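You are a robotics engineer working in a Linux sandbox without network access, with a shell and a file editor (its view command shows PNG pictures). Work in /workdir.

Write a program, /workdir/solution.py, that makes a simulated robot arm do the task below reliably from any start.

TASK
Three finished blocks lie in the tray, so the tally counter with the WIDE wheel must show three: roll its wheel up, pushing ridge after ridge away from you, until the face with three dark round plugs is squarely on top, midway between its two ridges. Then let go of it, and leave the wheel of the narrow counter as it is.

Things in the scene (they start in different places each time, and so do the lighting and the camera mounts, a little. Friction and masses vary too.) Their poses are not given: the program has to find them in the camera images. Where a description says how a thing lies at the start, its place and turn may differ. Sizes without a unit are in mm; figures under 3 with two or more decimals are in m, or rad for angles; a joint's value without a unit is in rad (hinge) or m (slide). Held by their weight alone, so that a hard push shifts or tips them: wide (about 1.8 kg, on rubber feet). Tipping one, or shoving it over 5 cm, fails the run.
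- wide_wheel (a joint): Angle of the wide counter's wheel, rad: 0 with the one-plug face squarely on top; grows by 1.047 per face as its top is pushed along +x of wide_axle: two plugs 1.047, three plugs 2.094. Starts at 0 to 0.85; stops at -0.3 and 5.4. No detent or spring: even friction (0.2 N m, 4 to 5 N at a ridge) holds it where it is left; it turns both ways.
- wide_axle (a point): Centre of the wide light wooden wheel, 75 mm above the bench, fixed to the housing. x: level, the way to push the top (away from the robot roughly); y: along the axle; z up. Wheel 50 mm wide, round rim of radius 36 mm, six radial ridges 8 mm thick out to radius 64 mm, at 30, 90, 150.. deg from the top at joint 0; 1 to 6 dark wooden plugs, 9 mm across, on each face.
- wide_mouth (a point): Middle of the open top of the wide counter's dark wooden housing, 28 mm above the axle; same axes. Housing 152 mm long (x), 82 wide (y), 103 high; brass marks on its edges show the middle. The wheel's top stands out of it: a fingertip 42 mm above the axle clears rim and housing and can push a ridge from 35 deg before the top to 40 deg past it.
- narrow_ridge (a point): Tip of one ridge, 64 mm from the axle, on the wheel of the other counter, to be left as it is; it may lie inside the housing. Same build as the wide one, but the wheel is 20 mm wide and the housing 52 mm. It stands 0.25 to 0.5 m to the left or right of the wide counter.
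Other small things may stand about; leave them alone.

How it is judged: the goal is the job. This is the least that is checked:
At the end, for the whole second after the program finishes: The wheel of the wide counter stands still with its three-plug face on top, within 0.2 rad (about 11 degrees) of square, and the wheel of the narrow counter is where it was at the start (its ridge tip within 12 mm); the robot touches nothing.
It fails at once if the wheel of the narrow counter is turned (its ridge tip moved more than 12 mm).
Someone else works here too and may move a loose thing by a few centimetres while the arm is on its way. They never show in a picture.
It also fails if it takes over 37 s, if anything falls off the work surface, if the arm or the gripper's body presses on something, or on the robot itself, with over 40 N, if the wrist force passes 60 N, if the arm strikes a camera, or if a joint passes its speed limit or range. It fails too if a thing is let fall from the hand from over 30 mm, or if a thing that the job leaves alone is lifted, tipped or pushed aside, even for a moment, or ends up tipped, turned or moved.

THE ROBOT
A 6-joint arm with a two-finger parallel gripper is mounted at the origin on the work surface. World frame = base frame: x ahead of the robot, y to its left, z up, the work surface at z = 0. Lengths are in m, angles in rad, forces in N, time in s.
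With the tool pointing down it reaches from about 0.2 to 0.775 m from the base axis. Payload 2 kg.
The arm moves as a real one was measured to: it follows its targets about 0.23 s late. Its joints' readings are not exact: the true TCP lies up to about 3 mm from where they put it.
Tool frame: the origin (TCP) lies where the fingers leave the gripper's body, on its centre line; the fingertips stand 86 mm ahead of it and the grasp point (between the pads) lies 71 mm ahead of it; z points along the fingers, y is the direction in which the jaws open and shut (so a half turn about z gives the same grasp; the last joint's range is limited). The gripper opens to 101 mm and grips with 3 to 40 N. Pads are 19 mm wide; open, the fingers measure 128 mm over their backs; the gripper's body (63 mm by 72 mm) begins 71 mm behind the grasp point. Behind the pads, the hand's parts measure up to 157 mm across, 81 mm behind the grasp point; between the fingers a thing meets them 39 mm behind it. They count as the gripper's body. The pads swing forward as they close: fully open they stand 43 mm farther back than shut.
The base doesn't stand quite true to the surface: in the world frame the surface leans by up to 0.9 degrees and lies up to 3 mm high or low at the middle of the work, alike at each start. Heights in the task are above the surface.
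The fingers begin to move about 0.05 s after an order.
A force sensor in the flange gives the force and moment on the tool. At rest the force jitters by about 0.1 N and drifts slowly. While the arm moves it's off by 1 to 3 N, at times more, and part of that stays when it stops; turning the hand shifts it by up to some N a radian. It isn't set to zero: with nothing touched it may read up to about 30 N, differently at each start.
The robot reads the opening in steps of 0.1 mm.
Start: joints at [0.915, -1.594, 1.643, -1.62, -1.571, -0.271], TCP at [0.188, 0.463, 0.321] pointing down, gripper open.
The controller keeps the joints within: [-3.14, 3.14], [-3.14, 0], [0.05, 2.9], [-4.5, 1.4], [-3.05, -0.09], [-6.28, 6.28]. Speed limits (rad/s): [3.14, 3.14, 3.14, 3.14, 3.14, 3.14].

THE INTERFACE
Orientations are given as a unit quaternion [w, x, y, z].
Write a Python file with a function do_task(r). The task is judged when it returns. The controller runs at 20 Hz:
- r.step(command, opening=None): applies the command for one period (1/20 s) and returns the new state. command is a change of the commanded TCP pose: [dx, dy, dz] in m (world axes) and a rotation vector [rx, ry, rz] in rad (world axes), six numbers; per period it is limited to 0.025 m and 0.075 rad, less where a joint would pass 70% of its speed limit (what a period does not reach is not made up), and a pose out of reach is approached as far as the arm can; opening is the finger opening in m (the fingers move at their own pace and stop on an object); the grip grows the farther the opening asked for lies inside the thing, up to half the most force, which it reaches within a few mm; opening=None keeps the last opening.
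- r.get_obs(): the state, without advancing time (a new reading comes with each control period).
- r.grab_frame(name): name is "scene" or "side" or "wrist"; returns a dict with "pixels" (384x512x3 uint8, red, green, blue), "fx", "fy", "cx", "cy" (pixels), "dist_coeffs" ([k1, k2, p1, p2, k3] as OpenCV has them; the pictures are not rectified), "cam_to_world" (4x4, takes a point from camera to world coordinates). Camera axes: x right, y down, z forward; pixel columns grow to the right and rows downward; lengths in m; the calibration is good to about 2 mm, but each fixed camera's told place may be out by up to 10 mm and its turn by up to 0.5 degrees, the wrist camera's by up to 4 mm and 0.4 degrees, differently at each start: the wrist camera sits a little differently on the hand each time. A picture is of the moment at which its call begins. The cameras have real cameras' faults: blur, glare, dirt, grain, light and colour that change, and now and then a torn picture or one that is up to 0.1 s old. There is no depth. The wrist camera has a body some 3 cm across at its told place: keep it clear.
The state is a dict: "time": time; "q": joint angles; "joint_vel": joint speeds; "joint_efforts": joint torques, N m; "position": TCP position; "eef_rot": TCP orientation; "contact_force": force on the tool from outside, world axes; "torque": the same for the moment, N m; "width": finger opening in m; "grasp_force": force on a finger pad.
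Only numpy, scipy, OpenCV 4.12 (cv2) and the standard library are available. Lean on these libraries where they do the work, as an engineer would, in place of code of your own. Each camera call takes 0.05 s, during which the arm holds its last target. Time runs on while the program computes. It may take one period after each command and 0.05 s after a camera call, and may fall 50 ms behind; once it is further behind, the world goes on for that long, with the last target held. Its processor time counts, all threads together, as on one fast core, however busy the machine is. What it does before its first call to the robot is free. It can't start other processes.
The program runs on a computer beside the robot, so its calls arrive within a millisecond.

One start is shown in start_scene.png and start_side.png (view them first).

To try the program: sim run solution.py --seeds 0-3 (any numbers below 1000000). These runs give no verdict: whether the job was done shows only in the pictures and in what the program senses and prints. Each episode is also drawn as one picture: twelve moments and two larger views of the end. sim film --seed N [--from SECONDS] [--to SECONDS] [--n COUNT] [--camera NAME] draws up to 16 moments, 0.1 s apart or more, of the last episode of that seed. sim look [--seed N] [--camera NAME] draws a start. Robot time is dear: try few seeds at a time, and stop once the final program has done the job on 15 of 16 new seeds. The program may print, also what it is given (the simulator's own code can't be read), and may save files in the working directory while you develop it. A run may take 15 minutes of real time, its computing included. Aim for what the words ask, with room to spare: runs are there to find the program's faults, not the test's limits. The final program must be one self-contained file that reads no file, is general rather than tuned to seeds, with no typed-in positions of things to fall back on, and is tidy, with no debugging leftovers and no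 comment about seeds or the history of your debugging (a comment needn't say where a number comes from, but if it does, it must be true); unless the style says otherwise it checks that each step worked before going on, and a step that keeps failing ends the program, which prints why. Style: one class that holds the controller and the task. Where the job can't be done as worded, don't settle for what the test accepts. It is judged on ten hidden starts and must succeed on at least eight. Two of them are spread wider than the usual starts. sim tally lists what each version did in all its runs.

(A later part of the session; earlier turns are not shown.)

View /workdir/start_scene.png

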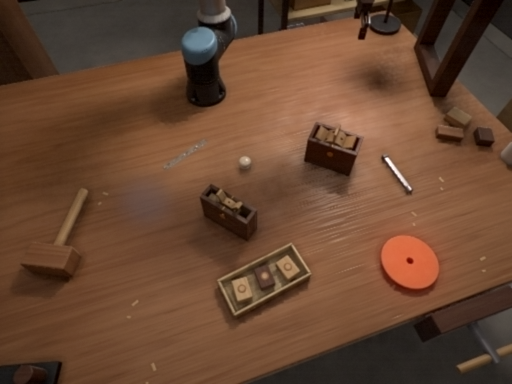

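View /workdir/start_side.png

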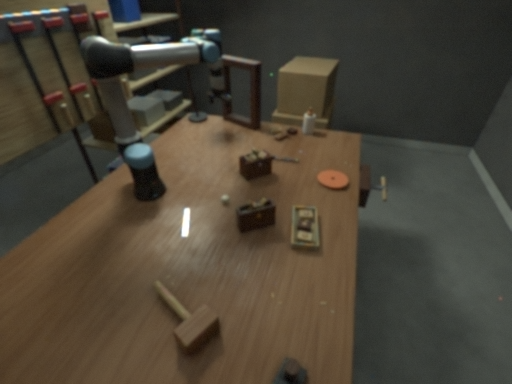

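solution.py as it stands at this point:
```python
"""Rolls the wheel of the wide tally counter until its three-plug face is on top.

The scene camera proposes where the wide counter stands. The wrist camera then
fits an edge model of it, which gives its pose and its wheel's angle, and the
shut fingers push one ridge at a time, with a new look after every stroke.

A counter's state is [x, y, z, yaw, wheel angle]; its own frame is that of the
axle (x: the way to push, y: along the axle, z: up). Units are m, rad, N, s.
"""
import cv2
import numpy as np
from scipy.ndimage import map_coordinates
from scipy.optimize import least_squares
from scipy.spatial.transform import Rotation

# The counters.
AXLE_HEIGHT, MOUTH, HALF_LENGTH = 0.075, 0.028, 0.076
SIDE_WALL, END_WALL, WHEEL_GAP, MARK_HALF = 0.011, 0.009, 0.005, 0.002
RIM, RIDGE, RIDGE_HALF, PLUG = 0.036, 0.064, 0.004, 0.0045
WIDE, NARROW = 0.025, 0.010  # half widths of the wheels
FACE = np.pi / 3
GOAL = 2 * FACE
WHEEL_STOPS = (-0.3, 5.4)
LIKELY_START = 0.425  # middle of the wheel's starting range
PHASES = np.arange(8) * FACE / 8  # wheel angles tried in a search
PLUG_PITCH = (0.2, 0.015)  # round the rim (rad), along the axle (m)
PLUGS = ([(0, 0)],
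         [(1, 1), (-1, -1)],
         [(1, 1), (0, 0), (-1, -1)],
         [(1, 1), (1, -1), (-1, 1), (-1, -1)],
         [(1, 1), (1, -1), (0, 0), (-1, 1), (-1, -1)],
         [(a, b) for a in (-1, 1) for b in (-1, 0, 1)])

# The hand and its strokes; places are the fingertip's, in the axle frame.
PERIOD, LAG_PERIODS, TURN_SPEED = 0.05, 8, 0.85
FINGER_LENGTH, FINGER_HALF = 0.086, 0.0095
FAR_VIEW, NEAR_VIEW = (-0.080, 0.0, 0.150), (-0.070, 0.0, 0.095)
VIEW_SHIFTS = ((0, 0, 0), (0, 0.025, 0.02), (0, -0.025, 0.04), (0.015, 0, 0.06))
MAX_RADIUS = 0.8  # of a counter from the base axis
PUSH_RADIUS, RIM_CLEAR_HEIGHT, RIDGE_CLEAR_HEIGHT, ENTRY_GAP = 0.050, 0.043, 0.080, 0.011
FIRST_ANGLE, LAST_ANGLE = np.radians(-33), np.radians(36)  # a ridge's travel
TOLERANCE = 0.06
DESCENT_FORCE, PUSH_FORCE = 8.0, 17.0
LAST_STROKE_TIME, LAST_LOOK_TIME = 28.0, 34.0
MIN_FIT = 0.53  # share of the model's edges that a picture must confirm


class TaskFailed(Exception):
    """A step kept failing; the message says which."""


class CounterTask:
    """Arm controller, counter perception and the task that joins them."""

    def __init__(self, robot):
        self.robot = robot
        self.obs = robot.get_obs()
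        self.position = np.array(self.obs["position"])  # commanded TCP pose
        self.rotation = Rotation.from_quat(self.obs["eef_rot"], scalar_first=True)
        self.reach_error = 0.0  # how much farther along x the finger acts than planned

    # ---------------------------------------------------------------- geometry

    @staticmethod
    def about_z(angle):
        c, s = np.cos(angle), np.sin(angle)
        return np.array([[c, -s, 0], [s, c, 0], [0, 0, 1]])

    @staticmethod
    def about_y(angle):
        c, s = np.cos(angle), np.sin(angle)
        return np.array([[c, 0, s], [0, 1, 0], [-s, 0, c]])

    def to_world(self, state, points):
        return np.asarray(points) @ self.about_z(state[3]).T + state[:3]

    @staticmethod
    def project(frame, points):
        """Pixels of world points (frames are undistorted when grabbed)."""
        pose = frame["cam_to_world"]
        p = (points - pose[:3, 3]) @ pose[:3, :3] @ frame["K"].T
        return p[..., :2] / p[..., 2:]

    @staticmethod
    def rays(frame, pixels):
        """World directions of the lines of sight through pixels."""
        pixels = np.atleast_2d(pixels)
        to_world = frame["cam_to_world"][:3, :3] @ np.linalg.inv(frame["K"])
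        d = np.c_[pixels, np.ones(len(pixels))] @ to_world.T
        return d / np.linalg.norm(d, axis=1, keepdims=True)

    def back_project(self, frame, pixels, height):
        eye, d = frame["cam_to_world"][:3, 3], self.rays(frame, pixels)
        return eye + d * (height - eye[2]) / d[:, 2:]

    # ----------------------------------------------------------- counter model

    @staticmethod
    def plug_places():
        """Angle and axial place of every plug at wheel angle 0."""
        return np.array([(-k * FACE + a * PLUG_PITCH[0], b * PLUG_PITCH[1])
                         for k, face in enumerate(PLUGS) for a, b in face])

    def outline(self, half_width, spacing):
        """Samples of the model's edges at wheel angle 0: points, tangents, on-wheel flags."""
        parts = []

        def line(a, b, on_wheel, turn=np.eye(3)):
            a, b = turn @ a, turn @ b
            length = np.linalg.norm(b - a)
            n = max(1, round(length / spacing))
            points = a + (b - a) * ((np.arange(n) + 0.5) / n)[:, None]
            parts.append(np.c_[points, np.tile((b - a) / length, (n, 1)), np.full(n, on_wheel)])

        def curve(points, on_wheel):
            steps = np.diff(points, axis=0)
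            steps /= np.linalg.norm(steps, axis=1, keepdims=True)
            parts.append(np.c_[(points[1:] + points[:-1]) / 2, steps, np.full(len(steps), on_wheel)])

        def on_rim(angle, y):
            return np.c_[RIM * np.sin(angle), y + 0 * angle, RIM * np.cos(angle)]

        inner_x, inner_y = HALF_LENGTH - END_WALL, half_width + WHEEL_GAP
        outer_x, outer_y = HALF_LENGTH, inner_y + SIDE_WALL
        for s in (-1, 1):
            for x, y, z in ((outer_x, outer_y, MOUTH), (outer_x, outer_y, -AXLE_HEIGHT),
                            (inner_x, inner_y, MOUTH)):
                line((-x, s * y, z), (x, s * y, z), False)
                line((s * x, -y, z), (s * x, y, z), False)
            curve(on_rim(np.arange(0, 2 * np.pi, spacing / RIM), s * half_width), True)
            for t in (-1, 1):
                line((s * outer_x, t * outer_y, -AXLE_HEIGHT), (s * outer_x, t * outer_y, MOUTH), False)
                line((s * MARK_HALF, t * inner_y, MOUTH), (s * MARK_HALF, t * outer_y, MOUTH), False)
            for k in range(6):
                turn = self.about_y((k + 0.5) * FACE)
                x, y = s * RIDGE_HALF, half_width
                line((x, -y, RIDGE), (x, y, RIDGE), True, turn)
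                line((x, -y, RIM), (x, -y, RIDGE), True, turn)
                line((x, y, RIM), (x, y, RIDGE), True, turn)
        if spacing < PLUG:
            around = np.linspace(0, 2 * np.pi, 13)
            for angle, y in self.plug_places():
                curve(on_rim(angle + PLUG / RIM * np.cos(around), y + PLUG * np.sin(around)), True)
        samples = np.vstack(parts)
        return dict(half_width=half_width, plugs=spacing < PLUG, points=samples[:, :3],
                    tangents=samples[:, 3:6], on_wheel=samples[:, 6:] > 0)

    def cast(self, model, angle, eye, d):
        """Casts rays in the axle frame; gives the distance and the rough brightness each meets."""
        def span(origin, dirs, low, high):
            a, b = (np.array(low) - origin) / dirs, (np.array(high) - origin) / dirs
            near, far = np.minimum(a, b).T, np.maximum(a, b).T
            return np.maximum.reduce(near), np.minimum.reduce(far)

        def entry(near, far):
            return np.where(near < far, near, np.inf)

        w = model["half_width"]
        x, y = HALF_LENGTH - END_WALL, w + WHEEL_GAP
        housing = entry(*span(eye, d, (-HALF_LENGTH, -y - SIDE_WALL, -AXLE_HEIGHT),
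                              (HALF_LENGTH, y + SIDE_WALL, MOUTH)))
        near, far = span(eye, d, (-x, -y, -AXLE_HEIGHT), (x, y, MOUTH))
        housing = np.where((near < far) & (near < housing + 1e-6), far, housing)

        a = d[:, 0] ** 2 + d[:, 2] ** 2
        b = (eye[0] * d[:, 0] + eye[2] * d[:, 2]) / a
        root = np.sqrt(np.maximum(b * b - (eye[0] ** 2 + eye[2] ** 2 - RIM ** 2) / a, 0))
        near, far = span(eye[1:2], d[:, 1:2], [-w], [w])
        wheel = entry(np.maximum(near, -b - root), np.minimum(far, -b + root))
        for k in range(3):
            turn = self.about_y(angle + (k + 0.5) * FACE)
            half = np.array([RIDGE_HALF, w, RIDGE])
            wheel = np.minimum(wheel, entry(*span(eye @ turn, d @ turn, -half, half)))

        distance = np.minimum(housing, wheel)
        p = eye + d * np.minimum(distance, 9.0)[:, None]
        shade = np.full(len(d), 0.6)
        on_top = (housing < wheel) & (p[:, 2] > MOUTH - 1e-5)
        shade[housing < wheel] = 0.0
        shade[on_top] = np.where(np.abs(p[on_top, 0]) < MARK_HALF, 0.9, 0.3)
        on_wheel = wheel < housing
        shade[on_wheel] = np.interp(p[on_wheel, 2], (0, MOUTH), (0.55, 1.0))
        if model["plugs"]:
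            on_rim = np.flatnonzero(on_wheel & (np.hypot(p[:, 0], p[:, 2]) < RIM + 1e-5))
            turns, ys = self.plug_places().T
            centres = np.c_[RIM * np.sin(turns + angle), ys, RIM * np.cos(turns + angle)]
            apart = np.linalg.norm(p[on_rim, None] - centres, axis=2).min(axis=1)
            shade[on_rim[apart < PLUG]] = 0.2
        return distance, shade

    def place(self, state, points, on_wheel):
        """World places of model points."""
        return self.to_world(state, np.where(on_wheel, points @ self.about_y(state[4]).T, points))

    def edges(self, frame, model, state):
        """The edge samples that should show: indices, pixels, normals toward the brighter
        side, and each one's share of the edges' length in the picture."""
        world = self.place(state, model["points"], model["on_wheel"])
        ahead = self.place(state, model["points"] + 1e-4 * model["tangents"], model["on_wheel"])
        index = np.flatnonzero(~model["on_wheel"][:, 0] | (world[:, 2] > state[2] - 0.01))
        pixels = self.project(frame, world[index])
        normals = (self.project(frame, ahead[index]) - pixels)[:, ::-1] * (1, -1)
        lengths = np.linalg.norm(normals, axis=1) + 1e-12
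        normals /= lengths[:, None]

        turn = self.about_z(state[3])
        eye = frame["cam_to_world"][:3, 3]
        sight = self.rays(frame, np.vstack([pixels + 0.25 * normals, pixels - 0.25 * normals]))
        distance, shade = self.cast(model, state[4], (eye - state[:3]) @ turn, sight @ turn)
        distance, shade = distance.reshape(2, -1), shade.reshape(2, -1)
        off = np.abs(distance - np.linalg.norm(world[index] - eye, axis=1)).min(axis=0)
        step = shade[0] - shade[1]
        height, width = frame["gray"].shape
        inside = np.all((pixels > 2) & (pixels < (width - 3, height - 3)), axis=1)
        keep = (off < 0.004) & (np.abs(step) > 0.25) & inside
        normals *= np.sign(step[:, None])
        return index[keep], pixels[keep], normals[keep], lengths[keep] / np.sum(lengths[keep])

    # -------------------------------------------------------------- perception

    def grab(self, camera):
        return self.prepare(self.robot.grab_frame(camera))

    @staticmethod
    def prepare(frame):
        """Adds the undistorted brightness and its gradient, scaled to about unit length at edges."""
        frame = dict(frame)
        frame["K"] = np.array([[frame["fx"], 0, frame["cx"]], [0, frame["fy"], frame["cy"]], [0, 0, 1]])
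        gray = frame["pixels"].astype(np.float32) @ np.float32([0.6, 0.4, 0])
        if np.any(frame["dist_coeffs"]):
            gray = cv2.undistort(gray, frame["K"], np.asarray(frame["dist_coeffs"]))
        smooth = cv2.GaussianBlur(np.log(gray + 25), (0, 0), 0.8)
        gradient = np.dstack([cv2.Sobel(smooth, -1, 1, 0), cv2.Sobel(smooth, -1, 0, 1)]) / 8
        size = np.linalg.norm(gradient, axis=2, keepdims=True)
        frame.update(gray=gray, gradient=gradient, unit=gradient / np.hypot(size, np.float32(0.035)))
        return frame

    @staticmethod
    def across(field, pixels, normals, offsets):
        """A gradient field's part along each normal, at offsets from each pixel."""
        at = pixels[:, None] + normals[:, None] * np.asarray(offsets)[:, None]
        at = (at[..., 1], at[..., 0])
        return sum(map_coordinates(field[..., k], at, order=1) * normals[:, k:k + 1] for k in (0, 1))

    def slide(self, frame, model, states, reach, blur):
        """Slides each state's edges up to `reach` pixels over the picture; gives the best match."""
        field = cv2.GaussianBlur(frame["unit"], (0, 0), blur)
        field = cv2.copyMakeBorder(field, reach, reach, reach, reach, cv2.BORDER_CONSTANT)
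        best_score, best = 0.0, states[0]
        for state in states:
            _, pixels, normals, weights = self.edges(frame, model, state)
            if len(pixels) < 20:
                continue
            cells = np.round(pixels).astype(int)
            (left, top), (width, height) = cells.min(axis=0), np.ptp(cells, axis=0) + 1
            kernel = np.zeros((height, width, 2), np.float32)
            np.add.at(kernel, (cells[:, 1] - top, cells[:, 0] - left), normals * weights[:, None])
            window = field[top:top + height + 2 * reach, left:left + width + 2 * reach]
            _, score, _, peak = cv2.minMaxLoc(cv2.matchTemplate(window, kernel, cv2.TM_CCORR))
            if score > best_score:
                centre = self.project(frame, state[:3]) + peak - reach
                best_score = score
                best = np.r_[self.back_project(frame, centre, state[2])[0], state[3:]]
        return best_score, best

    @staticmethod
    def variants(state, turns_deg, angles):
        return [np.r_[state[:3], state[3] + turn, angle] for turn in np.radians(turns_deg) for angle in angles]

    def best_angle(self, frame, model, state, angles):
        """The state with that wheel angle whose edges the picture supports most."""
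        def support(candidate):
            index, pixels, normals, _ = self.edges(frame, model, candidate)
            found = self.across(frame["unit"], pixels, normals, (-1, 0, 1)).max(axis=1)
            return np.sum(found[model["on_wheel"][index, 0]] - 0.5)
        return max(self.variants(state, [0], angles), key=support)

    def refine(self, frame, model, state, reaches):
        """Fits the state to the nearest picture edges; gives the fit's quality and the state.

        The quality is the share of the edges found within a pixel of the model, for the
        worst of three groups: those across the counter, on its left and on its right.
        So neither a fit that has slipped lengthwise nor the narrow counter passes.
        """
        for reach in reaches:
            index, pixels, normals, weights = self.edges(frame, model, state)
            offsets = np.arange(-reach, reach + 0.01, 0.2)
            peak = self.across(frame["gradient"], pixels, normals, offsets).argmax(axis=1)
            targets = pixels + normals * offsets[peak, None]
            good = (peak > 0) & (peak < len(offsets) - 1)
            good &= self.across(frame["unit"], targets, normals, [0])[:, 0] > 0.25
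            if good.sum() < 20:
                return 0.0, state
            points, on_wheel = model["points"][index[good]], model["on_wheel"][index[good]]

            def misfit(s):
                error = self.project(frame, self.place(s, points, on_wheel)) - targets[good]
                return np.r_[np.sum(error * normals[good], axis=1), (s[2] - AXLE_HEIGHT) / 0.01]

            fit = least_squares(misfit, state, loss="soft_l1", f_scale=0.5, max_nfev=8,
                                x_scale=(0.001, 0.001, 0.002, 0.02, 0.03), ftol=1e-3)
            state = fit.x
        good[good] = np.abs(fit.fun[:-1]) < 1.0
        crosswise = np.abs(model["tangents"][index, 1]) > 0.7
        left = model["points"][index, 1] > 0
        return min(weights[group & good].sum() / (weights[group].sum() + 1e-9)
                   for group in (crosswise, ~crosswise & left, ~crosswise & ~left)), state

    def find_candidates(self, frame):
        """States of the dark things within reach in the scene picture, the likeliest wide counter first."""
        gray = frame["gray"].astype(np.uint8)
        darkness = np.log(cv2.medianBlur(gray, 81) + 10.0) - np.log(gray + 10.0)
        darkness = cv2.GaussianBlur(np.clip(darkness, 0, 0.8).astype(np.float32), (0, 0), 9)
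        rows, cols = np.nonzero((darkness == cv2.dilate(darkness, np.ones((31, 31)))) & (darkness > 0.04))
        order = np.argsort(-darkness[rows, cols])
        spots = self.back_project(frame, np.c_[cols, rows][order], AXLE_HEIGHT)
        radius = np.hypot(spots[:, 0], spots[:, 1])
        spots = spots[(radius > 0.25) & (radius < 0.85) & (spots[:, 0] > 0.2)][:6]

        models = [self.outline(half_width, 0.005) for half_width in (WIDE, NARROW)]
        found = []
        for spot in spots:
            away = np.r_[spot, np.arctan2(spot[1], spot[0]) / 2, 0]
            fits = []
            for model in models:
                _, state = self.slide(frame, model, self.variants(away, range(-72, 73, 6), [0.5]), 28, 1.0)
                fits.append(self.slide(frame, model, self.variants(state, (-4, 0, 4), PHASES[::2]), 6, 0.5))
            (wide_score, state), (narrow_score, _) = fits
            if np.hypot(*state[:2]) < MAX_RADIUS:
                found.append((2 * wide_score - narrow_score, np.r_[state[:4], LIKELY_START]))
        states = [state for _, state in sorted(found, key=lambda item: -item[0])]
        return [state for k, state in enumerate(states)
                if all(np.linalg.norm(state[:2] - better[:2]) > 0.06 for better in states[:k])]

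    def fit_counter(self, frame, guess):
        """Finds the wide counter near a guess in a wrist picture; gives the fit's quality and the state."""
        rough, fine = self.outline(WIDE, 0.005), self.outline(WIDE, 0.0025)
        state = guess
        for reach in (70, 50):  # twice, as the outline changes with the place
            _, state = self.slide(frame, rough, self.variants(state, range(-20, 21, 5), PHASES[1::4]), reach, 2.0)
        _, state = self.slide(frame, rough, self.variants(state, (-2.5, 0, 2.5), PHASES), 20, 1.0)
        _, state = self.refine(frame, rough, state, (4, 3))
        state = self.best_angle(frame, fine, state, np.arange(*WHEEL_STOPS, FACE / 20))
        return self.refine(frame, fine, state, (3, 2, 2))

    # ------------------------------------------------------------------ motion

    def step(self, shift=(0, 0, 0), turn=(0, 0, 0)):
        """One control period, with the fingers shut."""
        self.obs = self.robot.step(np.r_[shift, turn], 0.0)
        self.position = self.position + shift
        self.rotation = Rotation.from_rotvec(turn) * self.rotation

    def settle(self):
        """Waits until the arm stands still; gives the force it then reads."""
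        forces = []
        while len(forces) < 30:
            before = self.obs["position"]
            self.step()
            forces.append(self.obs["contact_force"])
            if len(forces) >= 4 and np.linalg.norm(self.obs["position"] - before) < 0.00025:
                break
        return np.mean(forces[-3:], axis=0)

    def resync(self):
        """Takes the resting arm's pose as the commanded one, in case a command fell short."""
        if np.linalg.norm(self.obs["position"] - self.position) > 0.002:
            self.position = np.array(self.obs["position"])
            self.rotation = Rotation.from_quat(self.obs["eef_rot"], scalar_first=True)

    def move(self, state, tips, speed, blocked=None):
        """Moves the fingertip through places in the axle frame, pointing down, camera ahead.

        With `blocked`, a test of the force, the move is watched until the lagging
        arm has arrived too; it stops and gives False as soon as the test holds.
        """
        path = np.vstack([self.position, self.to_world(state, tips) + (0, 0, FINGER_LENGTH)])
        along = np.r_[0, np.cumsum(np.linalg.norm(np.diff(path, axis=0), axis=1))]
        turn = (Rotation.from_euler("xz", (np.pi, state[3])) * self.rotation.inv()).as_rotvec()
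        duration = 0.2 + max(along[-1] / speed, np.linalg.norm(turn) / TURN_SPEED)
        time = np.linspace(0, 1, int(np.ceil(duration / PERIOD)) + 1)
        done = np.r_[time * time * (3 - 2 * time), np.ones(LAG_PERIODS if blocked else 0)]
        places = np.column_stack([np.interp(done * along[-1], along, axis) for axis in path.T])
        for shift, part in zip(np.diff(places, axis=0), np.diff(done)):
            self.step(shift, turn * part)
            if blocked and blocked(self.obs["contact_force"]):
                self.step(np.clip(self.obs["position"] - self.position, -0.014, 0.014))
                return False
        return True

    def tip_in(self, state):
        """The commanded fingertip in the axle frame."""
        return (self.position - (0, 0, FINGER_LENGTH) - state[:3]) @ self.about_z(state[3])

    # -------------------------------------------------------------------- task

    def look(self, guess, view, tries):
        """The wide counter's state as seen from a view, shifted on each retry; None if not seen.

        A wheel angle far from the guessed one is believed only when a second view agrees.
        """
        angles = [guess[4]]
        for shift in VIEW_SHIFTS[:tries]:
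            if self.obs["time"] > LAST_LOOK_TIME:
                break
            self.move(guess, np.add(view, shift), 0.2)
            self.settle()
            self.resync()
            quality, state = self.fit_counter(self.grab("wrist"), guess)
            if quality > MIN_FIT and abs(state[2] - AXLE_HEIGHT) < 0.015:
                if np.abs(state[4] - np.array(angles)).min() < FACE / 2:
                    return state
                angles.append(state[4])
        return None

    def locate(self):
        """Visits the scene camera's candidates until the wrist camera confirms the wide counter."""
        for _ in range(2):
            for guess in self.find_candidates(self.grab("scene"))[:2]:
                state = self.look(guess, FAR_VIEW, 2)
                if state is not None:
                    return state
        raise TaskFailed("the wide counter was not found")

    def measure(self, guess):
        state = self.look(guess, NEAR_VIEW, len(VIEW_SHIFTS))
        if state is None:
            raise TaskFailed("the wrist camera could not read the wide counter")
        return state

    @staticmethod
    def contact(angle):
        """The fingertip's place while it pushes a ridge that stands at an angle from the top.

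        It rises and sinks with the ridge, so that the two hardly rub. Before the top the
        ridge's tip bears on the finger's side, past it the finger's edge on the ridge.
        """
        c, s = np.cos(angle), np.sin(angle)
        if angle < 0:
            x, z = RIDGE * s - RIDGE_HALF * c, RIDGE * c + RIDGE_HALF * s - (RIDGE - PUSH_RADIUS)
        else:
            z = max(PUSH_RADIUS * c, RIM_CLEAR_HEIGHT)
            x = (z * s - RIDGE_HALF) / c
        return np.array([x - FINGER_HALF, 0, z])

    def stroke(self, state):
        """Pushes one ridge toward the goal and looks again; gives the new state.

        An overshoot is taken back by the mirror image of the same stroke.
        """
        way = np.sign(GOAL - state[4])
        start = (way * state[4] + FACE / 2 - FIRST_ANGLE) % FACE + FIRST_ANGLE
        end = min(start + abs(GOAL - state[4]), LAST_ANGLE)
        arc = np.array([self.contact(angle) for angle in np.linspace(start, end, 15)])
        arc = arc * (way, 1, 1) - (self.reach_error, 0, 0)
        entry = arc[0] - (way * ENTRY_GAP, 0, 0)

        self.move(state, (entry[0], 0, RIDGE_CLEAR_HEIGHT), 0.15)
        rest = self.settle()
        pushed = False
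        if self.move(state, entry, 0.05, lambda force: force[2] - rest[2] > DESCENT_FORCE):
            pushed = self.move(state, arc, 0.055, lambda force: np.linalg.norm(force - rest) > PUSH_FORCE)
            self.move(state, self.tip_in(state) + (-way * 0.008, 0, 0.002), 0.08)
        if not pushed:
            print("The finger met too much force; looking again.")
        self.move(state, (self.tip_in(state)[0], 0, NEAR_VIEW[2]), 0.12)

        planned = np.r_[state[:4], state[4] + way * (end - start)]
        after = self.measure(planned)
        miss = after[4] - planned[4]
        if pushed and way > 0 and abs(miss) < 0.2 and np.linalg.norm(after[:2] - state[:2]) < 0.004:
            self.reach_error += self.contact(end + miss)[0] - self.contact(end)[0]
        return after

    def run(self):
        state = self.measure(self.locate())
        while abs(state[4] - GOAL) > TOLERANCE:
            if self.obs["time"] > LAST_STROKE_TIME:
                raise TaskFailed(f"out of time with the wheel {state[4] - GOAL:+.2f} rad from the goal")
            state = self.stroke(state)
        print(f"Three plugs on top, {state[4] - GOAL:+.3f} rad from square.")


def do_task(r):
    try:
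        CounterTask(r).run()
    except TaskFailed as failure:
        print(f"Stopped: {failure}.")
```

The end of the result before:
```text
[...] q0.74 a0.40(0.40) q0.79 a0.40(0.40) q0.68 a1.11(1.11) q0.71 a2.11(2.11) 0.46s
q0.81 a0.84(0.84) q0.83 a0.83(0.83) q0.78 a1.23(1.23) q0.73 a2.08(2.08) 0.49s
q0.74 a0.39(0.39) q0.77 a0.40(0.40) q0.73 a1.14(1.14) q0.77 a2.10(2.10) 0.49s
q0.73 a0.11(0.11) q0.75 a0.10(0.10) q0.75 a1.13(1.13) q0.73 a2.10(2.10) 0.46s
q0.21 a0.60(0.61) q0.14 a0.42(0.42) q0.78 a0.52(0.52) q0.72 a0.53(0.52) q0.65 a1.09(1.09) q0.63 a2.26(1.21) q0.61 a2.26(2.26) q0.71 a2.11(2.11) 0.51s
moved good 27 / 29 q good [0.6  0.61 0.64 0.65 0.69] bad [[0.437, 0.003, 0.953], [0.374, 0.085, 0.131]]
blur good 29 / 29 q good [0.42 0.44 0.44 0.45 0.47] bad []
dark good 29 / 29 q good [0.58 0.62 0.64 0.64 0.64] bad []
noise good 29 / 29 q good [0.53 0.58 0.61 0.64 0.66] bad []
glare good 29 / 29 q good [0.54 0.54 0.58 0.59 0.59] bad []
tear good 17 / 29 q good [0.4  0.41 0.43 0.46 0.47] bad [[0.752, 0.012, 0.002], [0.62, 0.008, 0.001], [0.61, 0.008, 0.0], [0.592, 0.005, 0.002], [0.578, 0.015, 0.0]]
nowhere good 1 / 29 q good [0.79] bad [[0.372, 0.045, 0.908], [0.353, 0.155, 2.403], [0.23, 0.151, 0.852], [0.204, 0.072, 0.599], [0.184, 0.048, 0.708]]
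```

```bash
cd /workdir; sed -i 's/MIN_FIT = 0.53/MIN_FIT = 0.5/; s/28.0, 34.0/27.5, 33.5/' solution.py; sed -n '1,60p;215,470p' solution.py; sim run solution.py --seeds 100-105
```

```text
"""Rolls the wheel of the wide tally counter until its three-plug face is on top.

The scene camera proposes where the wide counter stands. The wrist camera then
fits an edge model of it, which gives its pose and its wheel's angle, and the
shut fingers push one ridge at a time, with a new look after every stroke.

A counter's state is [x, y, z, yaw, wheel angle]; its own frame is that of the
axle (x: the way to push, y: along the axle, z: up). Units are m, rad, N, s.
"""
import cv2
import numpy as np
from scipy.ndimage import map_coordinates
from scipy.optimize import least_squares
from scipy.spatial.transform import Rotation

# The counters.
AXLE_HEIGHT, MOUTH, HALF_LENGTH = 0.075, 0.028, 0.076
SIDE_WALL, END_WALL, WHEEL_GAP, MARK_HALF = 0.011, 0.009, 0.005, 0.002
RIM, RIDGE, RIDGE_HALF, PLUG = 0.036, 0.064, 0.004, 0.0045
WIDE, NARROW = 0.025, 0.010  # half widths of the wheels
FACE = np.pi / 3
GOAL = 2 * FACE
WHEEL_STOPS = (-0.3, 5.4)
LIKELY_START = 0.425  # middle of the wheel's starting range
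PHASES = np.arange(8) * FACE / 8  # wheel angles tried in a search
PLUG_PITCH = (0.2, 0.015)  # round the rim (rad), along the axle (m)
PLUGS = ([(0, 0)],
         [(1, 1), (-1, -1)],
         [(1, 1), (0, 0), (-1, -1)],
         [(1, 1), (1, -1), (-1, 1), (-1, -1)],
         [(1, 1), (1, -1), (0, 0), (-1, 1), (-1, -1)],
         [(a, b) for a in (-1, 1) for b in (-1, 0, 1)])

# The hand and its strokes; places are the fingertip's, in the axle frame.
PERIOD, LAG_PERIODS, TURN_SPEED = 0.05, 8, 0.85
FINGER_LENGTH, FINGER_HALF = 0.086, 0.0095
FAR_VIEW, NEAR_VIEW = (-0.080, 0.0, 0.150), (-0.070, 0.0, 0.095)
VIEW_SHIFTS = ((0, 0, 0), (0, 0.025, 0.02), (0, -0.025, 0.04), (0.015, 0, 0.06))
MAX_RADIUS = 0.8  # of a counter from the base axis
PUSH_RADIUS, RIM_CLEAR_HEIGHT, RIDGE_CLEAR_HEIGHT, ENTRY_GAP = 0.050, 0.043, 0.080, 0.011
FIRST_ANGLE, LAST_ANGLE = np.radians(-33), np.radians(36)  # a ridge's travel
TOLERANCE = 0.06
DESCENT_FORCE, PUSH_FORCE = 8.0, 17.0
LAST_STROKE_TIME, LAST_LOOK_TIME = 27.5, 33.5
MIN_FIT = 0.5  # share of the model's edges that a picture must confirm


class TaskFailed(Exception):
    """A step kept failing; the message says which."""


class CounterTask:
    """Arm controller, counter perception and the task that joins them."""

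    def __init__(self, robot):
        self.robot = robot
        self.obs = robot.get_obs()
        self.position = np.array(self.obs["position"])  # commanded TCP pose
        self.rotation = Rotation.from_quat(self.obs["eef_rot"], scalar_first=True)
        self.reach_error = 0.0  # how much farther along x the finger acts than planned
        keep = (off < 0.004) & (np.abs(step) > 0.25) & inside
        normals *= np.sign(step[:, None])
        return index[keep], pixels[keep], normals[keep], lengths[keep] / np.sum(lengths[keep])

    # -------------------------------------------------------------- perception

    def grab(self, camera):
        return self.prepare(self.robot.grab_frame(camera))

    @staticmethod
    def prepare(frame):
        """Adds the undistorted brightness and its gradient, scaled to about unit length at edges."""
        frame = dict(frame)
        frame["K"] = np.array([[frame["fx"], 0, frame["cx"]], [0, frame["fy"], frame["cy"]], [0, 0, 1]])
        gray = frame["pixels"].astype(np.float32) @ np.float32([0.6, 0.4, 0])
        if np.any(frame["dist_coeffs"]):
            gray = cv2.undistort(gray, frame["K"], np.asarray(frame["dist_coeffs"]))
        smooth = cv2.GaussianBlur(np.log(gray + 25), (0, 0), 0.8)
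        gradient = np.dstack([cv2.Sobel(smooth, -1, 1, 0), cv2.Sobel(smooth, -1, 0, 1)]) / 8
        size = np.linalg.norm(gradient, axis=2, keepdims=True)
        frame.update(gray=gray, gradient=gradient, unit=gradient / np.hypot(size, np.float32(0.035)))
        return frame

    @staticmethod
    def across(field, pixels, normals, offsets):
        """A gradient field's part along each normal, at offsets from each pixel."""
        at = pixels[:, None] + normals[:, None] * np.asarray(offsets)[:, None]
        at = (at[..., 1], at[..., 0])
        return sum(map_coordinates(field[..., k], at, order=1) * normals[:, k:k + 1] for k in (0, 1))

    def slide(self, frame, model, states, reach, blur):
        """Slides each state's edges up to `reach` pixels over the picture; gives the best match."""
        field = cv2.GaussianBlur(frame["unit"], (0, 0), blur)
        field = cv2.copyMakeBorder(field, reach, reach, reach, reach, cv2.BORDER_CONSTANT)
        best_score, best = 0.0, states[0]
        for state in states:
            _, pixels, normals, weights = self.edges(frame, model, state)
            if len(pixels) < 20:
                continue
            cells = np.round(pixels).astype(int)
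            (left, top), (width, height) = cells.min(axis=0), np.ptp(cells, axis=0) + 1
            kernel = np.zeros((height, width, 2), np.float32)
            np.add.at(kernel, (cells[:, 1] - top, cells[:, 0] - left), normals * weights[:, None])
            window = field[top:top + height + 2 * reach, left:left + width + 2 * reach]
            _, score, _, peak = cv2.minMaxLoc(cv2.matchTemplate(window, kernel, cv2.TM_CCORR))
            if score > best_score:
                centre = self.project(frame, state[:3]) + peak - reach
                best_score = score
                best = np.r_[self.back_project(frame, centre, state[2])[0], state[3:]]
        return best_score, best

    @staticmethod
    def variants(state, turns_deg, angles):
        return [np.r_[state[:3], state[3] + turn, angle] for turn in np.radians(turns_deg) for angle in angles]

    def best_angle(self, frame, model, state, angles):
        """The state with that wheel angle whose edges the picture supports most."""
        def support(candidate):
            index, pixels, normals, _ = self.edges(frame, model, candidate)
            found = self.across(frame["unit"], pixels, normals, (-1, 0, 1)).max(axis=1)
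            return np.sum(found[model["on_wheel"][index, 0]] - 0.5)
        return max(self.variants(state, [0], angles), key=support)

    def refine(self, frame, model, state, reaches):
        """Fits the state to the nearest picture edges; gives the fit's quality and the state.

        The quality is the share of the edges found within a pixel of the model, for the
        worst of three groups: those across the counter, on its left and on its right.
        So neither a fit that has slipped lengthwise nor the narrow counter passes.
        """
        for reach in reaches:
            index, pixels, normals, weights = self.edges(frame, model, state)
            offsets = np.arange(-reach, reach + 0.01, 0.2)
            peak = self.across(frame["gradient"], pixels, normals, offsets).argmax(axis=1)
            targets = pixels + normals * offsets[peak, None]
            good = (peak > 0) & (peak < len(offsets) - 1)
            good &= self.across(frame["unit"], targets, normals, [0])[:, 0] > 0.25
            if good.sum() < 20:
                return 0.0, state
            points, on_wheel = model["points"][index[good]], model["on_wheel"][index[good]]

            def misfit(s):
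                error = self.project(frame, self.place(s, points, on_wheel)) - targets[good]
                return np.r_[np.sum(error * normals[good], axis=1), (s[2] - AXLE_HEIGHT) / 0.01]

            fit = least_squares(misfit, state, loss="soft_l1", f_scale=0.5, max_nfev=8,
                                x_scale=(0.001, 0.001, 0.002, 0.02, 0.03), ftol=1e-3)
            state = fit.x
        good[good] = np.abs(fit.fun[:-1]) < 1.0
        crosswise = np.abs(model["tangents"][index, 1]) > 0.7
        left = model["points"][index, 1] > 0
        return min(weights[group & good].sum() / (weights[group].sum() + 1e-9)
                   for group in (crosswise, ~crosswise & left, ~crosswise & ~left)), state

    def find_candidates(self, frame):
        """States of the dark things within reach in the scene picture, the likeliest wide counter first."""
        gray = frame["gray"].astype(np.uint8)
        darkness = np.log(cv2.medianBlur(gray, 81) + 10.0) - np.log(gray + 10.0)
        darkness = cv2.GaussianBlur(np.clip(darkness, 0, 0.8).astype(np.float32), (0, 0), 9)
        rows, cols = np.nonzero((darkness == cv2.dilate(darkness, np.ones((31, 31)))) & (darkness > 0.04))
        order = np.argsort(-darkness[rows, cols])
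        spots = self.back_project(frame, np.c_[cols, rows][order], AXLE_HEIGHT)
        radius = np.hypot(spots[:, 0], spots[:, 1])
        spots = spots[(radius > 0.25) & (radius < 0.85) & (spots[:, 0] > 0.2)][:6]

        models = [self.outline(half_width, 0.005) for half_width in (WIDE, NARROW)]
        found = []
        for spot in spots:
            away = np.r_[spot, np.arctan2(spot[1], spot[0]) / 2, 0]
            fits = []
            for model in models:
                _, state = self.slide(frame, model, self.variants(away, range(-72, 73, 6), [0.5]), 28, 1.0)
                fits.append(self.slide(frame, model, self.variants(state, (-4, 0, 4), PHASES[::2]), 6, 0.5))
            (wide_score, state), (narrow_score, _) = fits
            if np.hypot(*state[:2]) < MAX_RADIUS:
                found.append((2 * wide_score - narrow_score, np.r_[state[:4], LIKELY_START]))
        states = [state for _, state in sorted(found, key=lambda item: -item[0])]
        return [state for k, state in enumerate(states)
                if all(np.linalg.norm(state[:2] - better[:2]) > 0.06 for better in states[:k])]

    def fit_counter(self, frame, guess):
        """Finds the wide counter near a guess in a wrist picture; gives the fit's quality and the state."""
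        rough, fine = self.outline(WIDE, 0.005), self.outline(WIDE, 0.0025)
        state = guess
        for reach in (70, 50):  # twice, as the outline changes with the place
            _, state = self.slide(frame, rough, self.variants(state, range(-20, 21, 5), PHASES[1::4]), reach, 2.0)
        _, state = self.slide(frame, rough, self.variants(state, (-2.5, 0, 2.5), PHASES), 20, 1.0)
        _, state = self.refine(frame, rough, state, (4, 3))
        state = self.best_angle(frame, fine, state, np.arange(*WHEEL_STOPS, FACE / 20))
        return self.refine(frame, fine, state, (3, 2, 2))

    # ------------------------------------------------------------------ motion

    def step(self, shift=(0, 0, 0), turn=(0, 0, 0)):
        """One control period, with the fingers shut."""
        self.obs = self.robot.step(np.r_[shift, turn], 0.0)
        self.position = self.position + shift
        self.rotation = Rotation.from_rotvec(turn) * self.rotation

    def settle(self):
        """Waits until the arm stands still; gives the force it then reads."""
        forces = []
        while len(forces) < 30:
            before = self.obs["position"]
            self.step()
            forces.append(self.obs["contact_force"])
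            if len(forces) >= 4 and np.linalg.norm(self.obs["position"] - before) < 0.00025:
                break
        return np.mean(forces[-3:], axis=0)

    def resync(self):
        """Takes the resting arm's pose as the commanded one, in case a command fell short."""
        if np.linalg.norm(self.obs["position"] - self.position) > 0.002:
            self.position = np.array(self.obs["position"])
            self.rotation = Rotation.from_quat(self.obs["eef_rot"], scalar_first=True)

    def move(self, state, tips, speed, blocked=None):
        """Moves the fingertip through places in the axle frame, pointing down, camera ahead.

        With `blocked`, a test of the force, the move is watched until the lagging
        arm has arrived too; it stops and gives False as soon as the test holds.
        """
        path = np.vstack([self.position, self.to_world(state, tips) + (0, 0, FINGER_LENGTH)])
        along = np.r_[0, np.cumsum(np.linalg.norm(np.diff(path, axis=0), axis=1))]
        turn = (Rotation.from_euler("xz", (np.pi, state[3])) * self.rotation.inv()).as_rotvec()
        duration = 0.2 + max(along[-1] / speed, np.linalg.norm(turn) / TURN_SPEED)
        time = np.linspace(0, 1, int(np.ceil(duration / PERIOD)) + 1)
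        done = np.r_[time * time * (3 - 2 * time), np.ones(LAG_PERIODS if blocked else 0)]
        places = np.column_stack([np.interp(done * along[-1], along, axis) for axis in path.T])
        for shift, part in zip(np.diff(places, axis=0), np.diff(done)):
            self.step(shift, turn * part)
            if blocked and blocked(self.obs["contact_force"]):
                self.step(np.clip(self.obs["position"] - self.position, -0.014, 0.014))
                return False
        return True

    def tip_in(self, state):
        """The commanded fingertip in the axle frame."""
        return (self.position - (0, 0, FINGER_LENGTH) - state[:3]) @ self.about_z(state[3])

    # -------------------------------------------------------------------- task

    def look(self, guess, view, tries):
        """The wide counter's state as seen from a view, shifted on each retry; None if not seen.

        A wheel angle far from the guessed one is believed only when a second view agrees.
        """
        angles = [guess[4]]
        for shift in VIEW_SHIFTS[:tries]:
            if self.obs["time"] > LAST_LOOK_TIME:
                break
            self.move(guess, np.add(view, shift), 0.2)
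            self.settle()
            self.resync()
            quality, state = self.fit_counter(self.grab("wrist"), guess)
            if quality > MIN_FIT and abs(state[2] - AXLE_HEIGHT) < 0.015:
                if np.abs(state[4] - np.array(angles)).min() < FACE / 2:
                    return state
                angles.append(state[4])
        return None

    def locate(self):
        """Visits the scene camera's candidates until the wrist camera confirms the wide counter."""
        for _ in range(2):
            for guess in self.find_candidates(self.grab("scene"))[:2]:
                state = self.look(guess, FAR_VIEW, 2)
                if state is not None:
                    return state
        raise TaskFailed("the wide counter was not found")

    def measure(self, guess):
        state = self.look(guess, NEAR_VIEW, len(VIEW_SHIFTS))
        if state is None:
            raise TaskFailed("the wrist camera could not read the wide counter")
        return state

    @staticmethod
    def contact(angle):
        """The fingertip's place while it pushes a ridge that stands at an angle from the top.

        It rises and sinks with the ridge, so that the two hardly rub. Before the top the
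        ridge's tip bears on the finger's side, past it the finger's edge on the ridge.
        """
        c, s = np.cos(angle), np.sin(angle)
        if angle < 0:
            x, z = RIDGE * s - RIDGE_HALF * c, RIDGE * c + RIDGE_HALF * s - (RIDGE - PUSH_RADIUS)
        else:
            z = max(PUSH_RADIUS * c, RIM_CLEAR_HEIGHT)
            x = (z * s - RIDGE_HALF) / c
        return np.array([x - FINGER_HALF, 0, z])

    def stroke(self, state):
        """Pushes one ridge toward the goal and looks again; gives the new state.

        An overshoot is taken back by the mirror image of the same stroke.
        """
        way = np.sign(GOAL - state[4])
        start = (way * state[4] + FACE / 2 - FIRST_ANGLE) % FACE + FIRST_ANGLE
        end = min(start + abs(GOAL - state[4]), LAST_ANGLE)
        arc = np.array([self.contact(angle) for angle in np.linspace(start, end, 15)])
        arc = arc * (way, 1, 1) - (self.reach_error, 0, 0)
        entry = arc[0] - (way * ENTRY_GAP, 0, 0)

        self.move(state, (entry[0], 0, RIDGE_CLEAR_HEIGHT), 0.15)
        rest = self.settle()
        pushed = False
        if self.move(state, entry, 0.05, lambda force: force[2] - rest[2] > DESCENT_FORCE):
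            pushed = self.move(state, arc, 0.055, lambda force: np.linalg.norm(force - rest) > PUSH_FORCE)
            self.move(state, self.tip_in(state) + (-way * 0.008, 0, 0.002), 0.08)
        if not pushed:
            print("The finger met too much force; looking again.")
        self.move(state, (self.tip_in(state)[0], 0, NEAR_VIEW[2]), 0.12)

        planned = np.r_[state[:4], state[4] + way * (end - start)]
        after = self.measure(planned)
        miss = after[4] - planned[4]
seed 100: ran (20.59 s, 2.94 s of it while the program computed)
  peaks (forces smoothed over 0.04 s; joint_speed as a share of its limit): {'wrist_N': 8.7, 'joint_speed': 0.2}
  printed:
    Three plugs on top, -0.004 rad from square.
seed 101: ran (21.36 s, 2.91 s of it while the program computed)
  peaks (forces smoothed over 0.04 s; joint_speed as a share of its limit): {'wrist_N': 9.85, 'joint_speed': 0.28}
  printed:
    Three plugs on top, +0.021 rad from square.
seed 102: ran (19.56 s, 2.86 s of it while the program computed)
  peaks (forces smoothed over 0.04 s; joint_speed as a share of its limit): {'wrist_N': 7.67, 'joint_speed': 0.21}
  printed:
    Three plugs on top, -0.017 rad from square.
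seed 103: ran (21.56 s, 2.86 s of it while the program computed)
  peaks (forces smoothed over 0.04 s; joint_speed as a share of its limit): {'wrist_N': 7.82, 'joint_speed': 0.25}
  printed:
    Three plugs on top, +0.004 rad from square.
seed 104: ran (20.19 s, 2.84 s of it while the program computed)
  peaks (forces smoothed over 0.04 s; joint_speed as a share of its limit): {'wrist_N': 9.84, 'joint_speed': 0.19}
  printed:
    Three plugs on top, +0.018 rad from square.
seed 105: ran (19.97 s, 2.82 s of it while the program computed)
  peaks (forces smoothed over 0.04 s; joint_speed as a share of its limit): {'wrist_N': 8.24, 'joint_speed': 0.2}
  printed:
    Three plugs on top, -0.003 rad from square.
seed 100 drawn, picture: /workdir/pics/film_17_100.png
seed 101 drawn, picture: /workdir/pics/film_17_101.png
seed 102 drawn, picture: /workdir/pics/film_17_102.png
seed 103 drawn, picture: /workdir/pics/film_17_103.png
seed 104 drawn, picture: /workdir/pics/film_17_104.png
seed 105 drawn, picture: /workdir/pics/film_17_105.png
6 run
```

```bash
cd /workdir; sed -i 's/It rises and sinks with the ridge, so that the two hardly rub. Before the top the/It rises and sinks with the ridge, which keeps their overlap. Before the top the/' solution.py; sim run solution.py --seeds 106-110 | grep -v drawn;  sim run solution.py --seeds 111-115 | grep -v drawn
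python3 -c "
import cv2,glob,numpy as np
ims=[]
for s in range(100,116):
    im=cv2.imread(glob.glob(f'pics/film_*_{s}.png')[0]); w=im[675:975,210:440].copy(); cv2.putText(w,str(s),(4,20),0,.6,(255,255,255),2)
    ims.append(np.hstack([w,np.vstack([cv2.resize(im[:225,:300],(200,150)),cv2.resize(im[450:675,900:],(200,150))])]))
cv2.imwrite('m.png',np.vstack([np.hstack(ims[i:i+4]) for i in range(0,16,4)]))"; sim tally
```

View /workdir/m.png

```text
seed 106: ran (32.64 s, 5.49 s of it while the program computed)
  peaks (forces smoothed over 0.04 s; joint_speed as a share of its limit): {'wrist_N': 10.98, 'joint_speed': 0.39}
  printed:
    Three plugs on top, -0.004 rad from square.
seed 107: ran (20.22 s, 3.02 s of it while the program computed)
  peaks (forces smoothed over 0.04 s; joint_speed as a share of its limit): {'wrist_N': 8.86, 'joint_speed': 0.22}
  printed:
    Three plugs on top, -0.011 rad from square.
seed 108: ran (20.11 s, 3.06 s of it while the program computed)
  peaks (forces smoothed over 0.04 s; joint_speed as a share of its limit): {'wrist_N': 10.55, 'joint_speed': 0.2}
  printed:
    Three plugs on top, +0.012 rad from square.
seed 109: ran (21.84 s, 2.99 s of it while the program computed)
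  peaks (forces smoothed over 0.04 s; joint_speed as a share of its limit): {'wrist_N': 7.43, 'joint_speed': 0.29}
  printed:
    Three plugs on top, -0.006 rad from square.
seed 110: ran (21.4 s, 2.9 s of it while the program computed)
  peaks (forces smoothed over 0.04 s; joint_speed as a share of its limit): {'wrist_N': 9.44, 'joint_speed': 0.24}
  printed:
    Three plugs on top, +0.017 rad from square.
5 run
seed 111: ran (20.13 s, 2.93 s of it while the program computed)
  peaks (forces smoothed over 0.04 s; joint_speed as a share of its limit): {'wrist_N': 8.12, 'joint_speed': 0.18}
  printed:
    Three plugs on top, +0.007 rad from square.
seed 112: ran (19.49 s, 2.94 s of it while the program computed)
  peaks (forces smoothed over 0.04 s; joint_speed as a share of its limit): {'wrist_N': 7.43, 'joint_speed': 0.24}
  printed:
    Three plugs on top, +0.003 rad from square.
seed 113: ran (20.15 s, 3.0 s of it while the program computed)
  peaks (forces smoothed over 0.04 s; joint_speed as a share of its limit): {'wrist_N': 8.01, 'joint_speed': 0.22}
  printed:
    Three plugs on top, -0.008 rad from square.
seed 114: ran (22.47 s, 3.08 s of it while the program computed)
  peaks (forces smoothed over 0.04 s; joint_speed as a share of its limit): {'wrist_N': 7.56, 'joint_speed': 0.34}
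  printed:
    Three plugs on top, -0.009 rad from square.
seed 115: ran (21.32 s, 2.92 s of it while the program computed)
  peaks (forces smoothed over 0.04 s; joint_speed as a share of its limit): {'wrist_N': 7.08, 'joint_speed': 0.31}
  printed:
    Three plugs on top, -0.021 rad from square.
5 run
version 1, probe.py: 2 runs, on seeds 2-3; peak wrist force 0 N, highest fall 0 mm, largest shift of a thing to be left alone 0 mm
version 2, probe2.py: 2 runs, on seeds 2-3; peak wrist force 1 N, highest fall 0 mm, largest shift of a thing to be left alone 0 mm
version 3, dev.py: 2 runs, on seeds 2-3; peak wrist force 10 N, highest fall 0 mm, largest shift of a thing to be left alone 0 mm
version 4, dev.py: 4 runs, on seeds 5-8; peak wrist force 11 N, highest fall 0 mm, largest shift of a thing to be left alone 0 mm
version 5, fault.py: 1 runs, on seeds 11; peak wrist force 11 N, highest fall 0 mm, largest shift of a thing to be left alone 0 mm
version 6, solution.py: 6 runs, on seeds 100-105; peak wrist force 10 N, highest fall 0 mm, largest shift of a thing to be left alone 0 mm
version 7, solution.py as it stands: 10 runs, on seeds 106-115; peak wrist force 11 N, highest fall 0 mm, largest shift of a thing to be left alone 0 mm
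```

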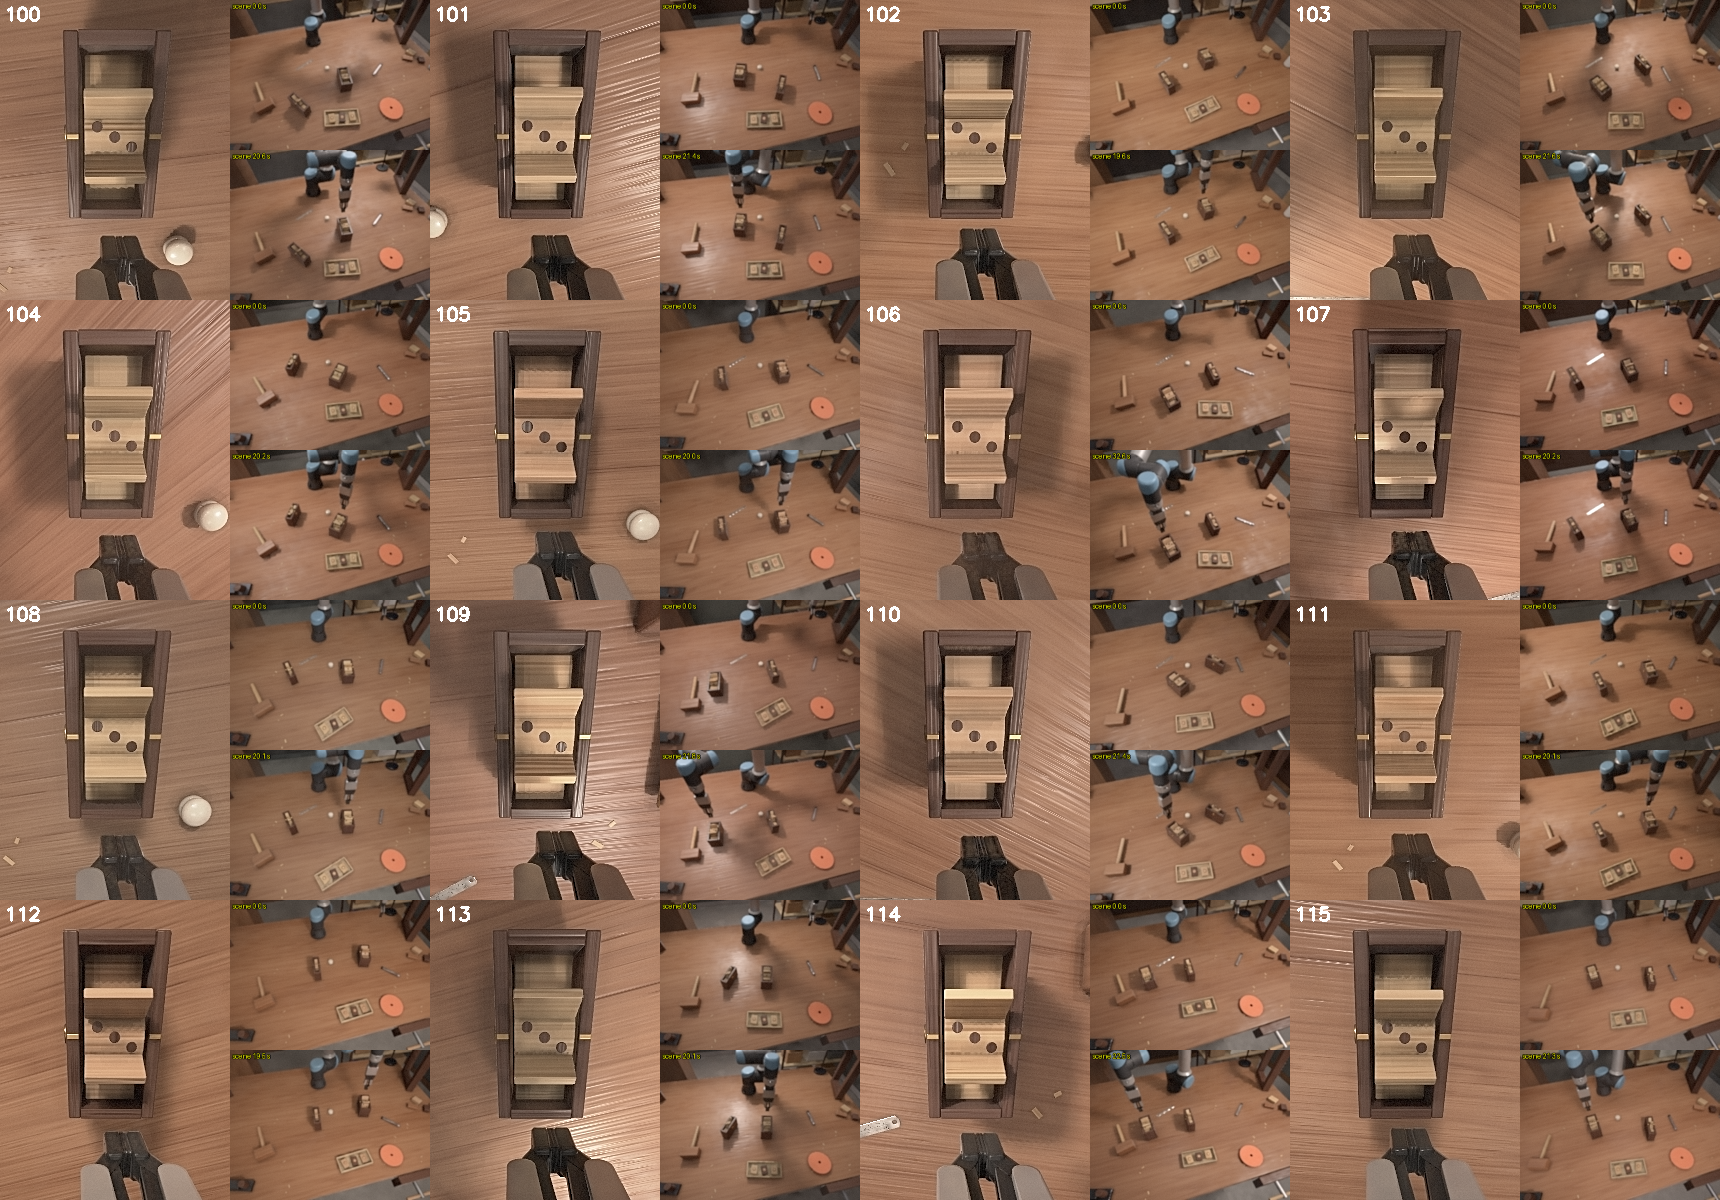

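```bash
cd /workdir; sim film --seed 106 --from 0 --to 22 --n 16; sim look --seed 106
```

```text
picture: /workdir/pics/part_0_106.png
picture: /workdir/pics/look_15.png
```

View /workdir/pics/part_0_106.png

View /workdir/pics/look_15.png

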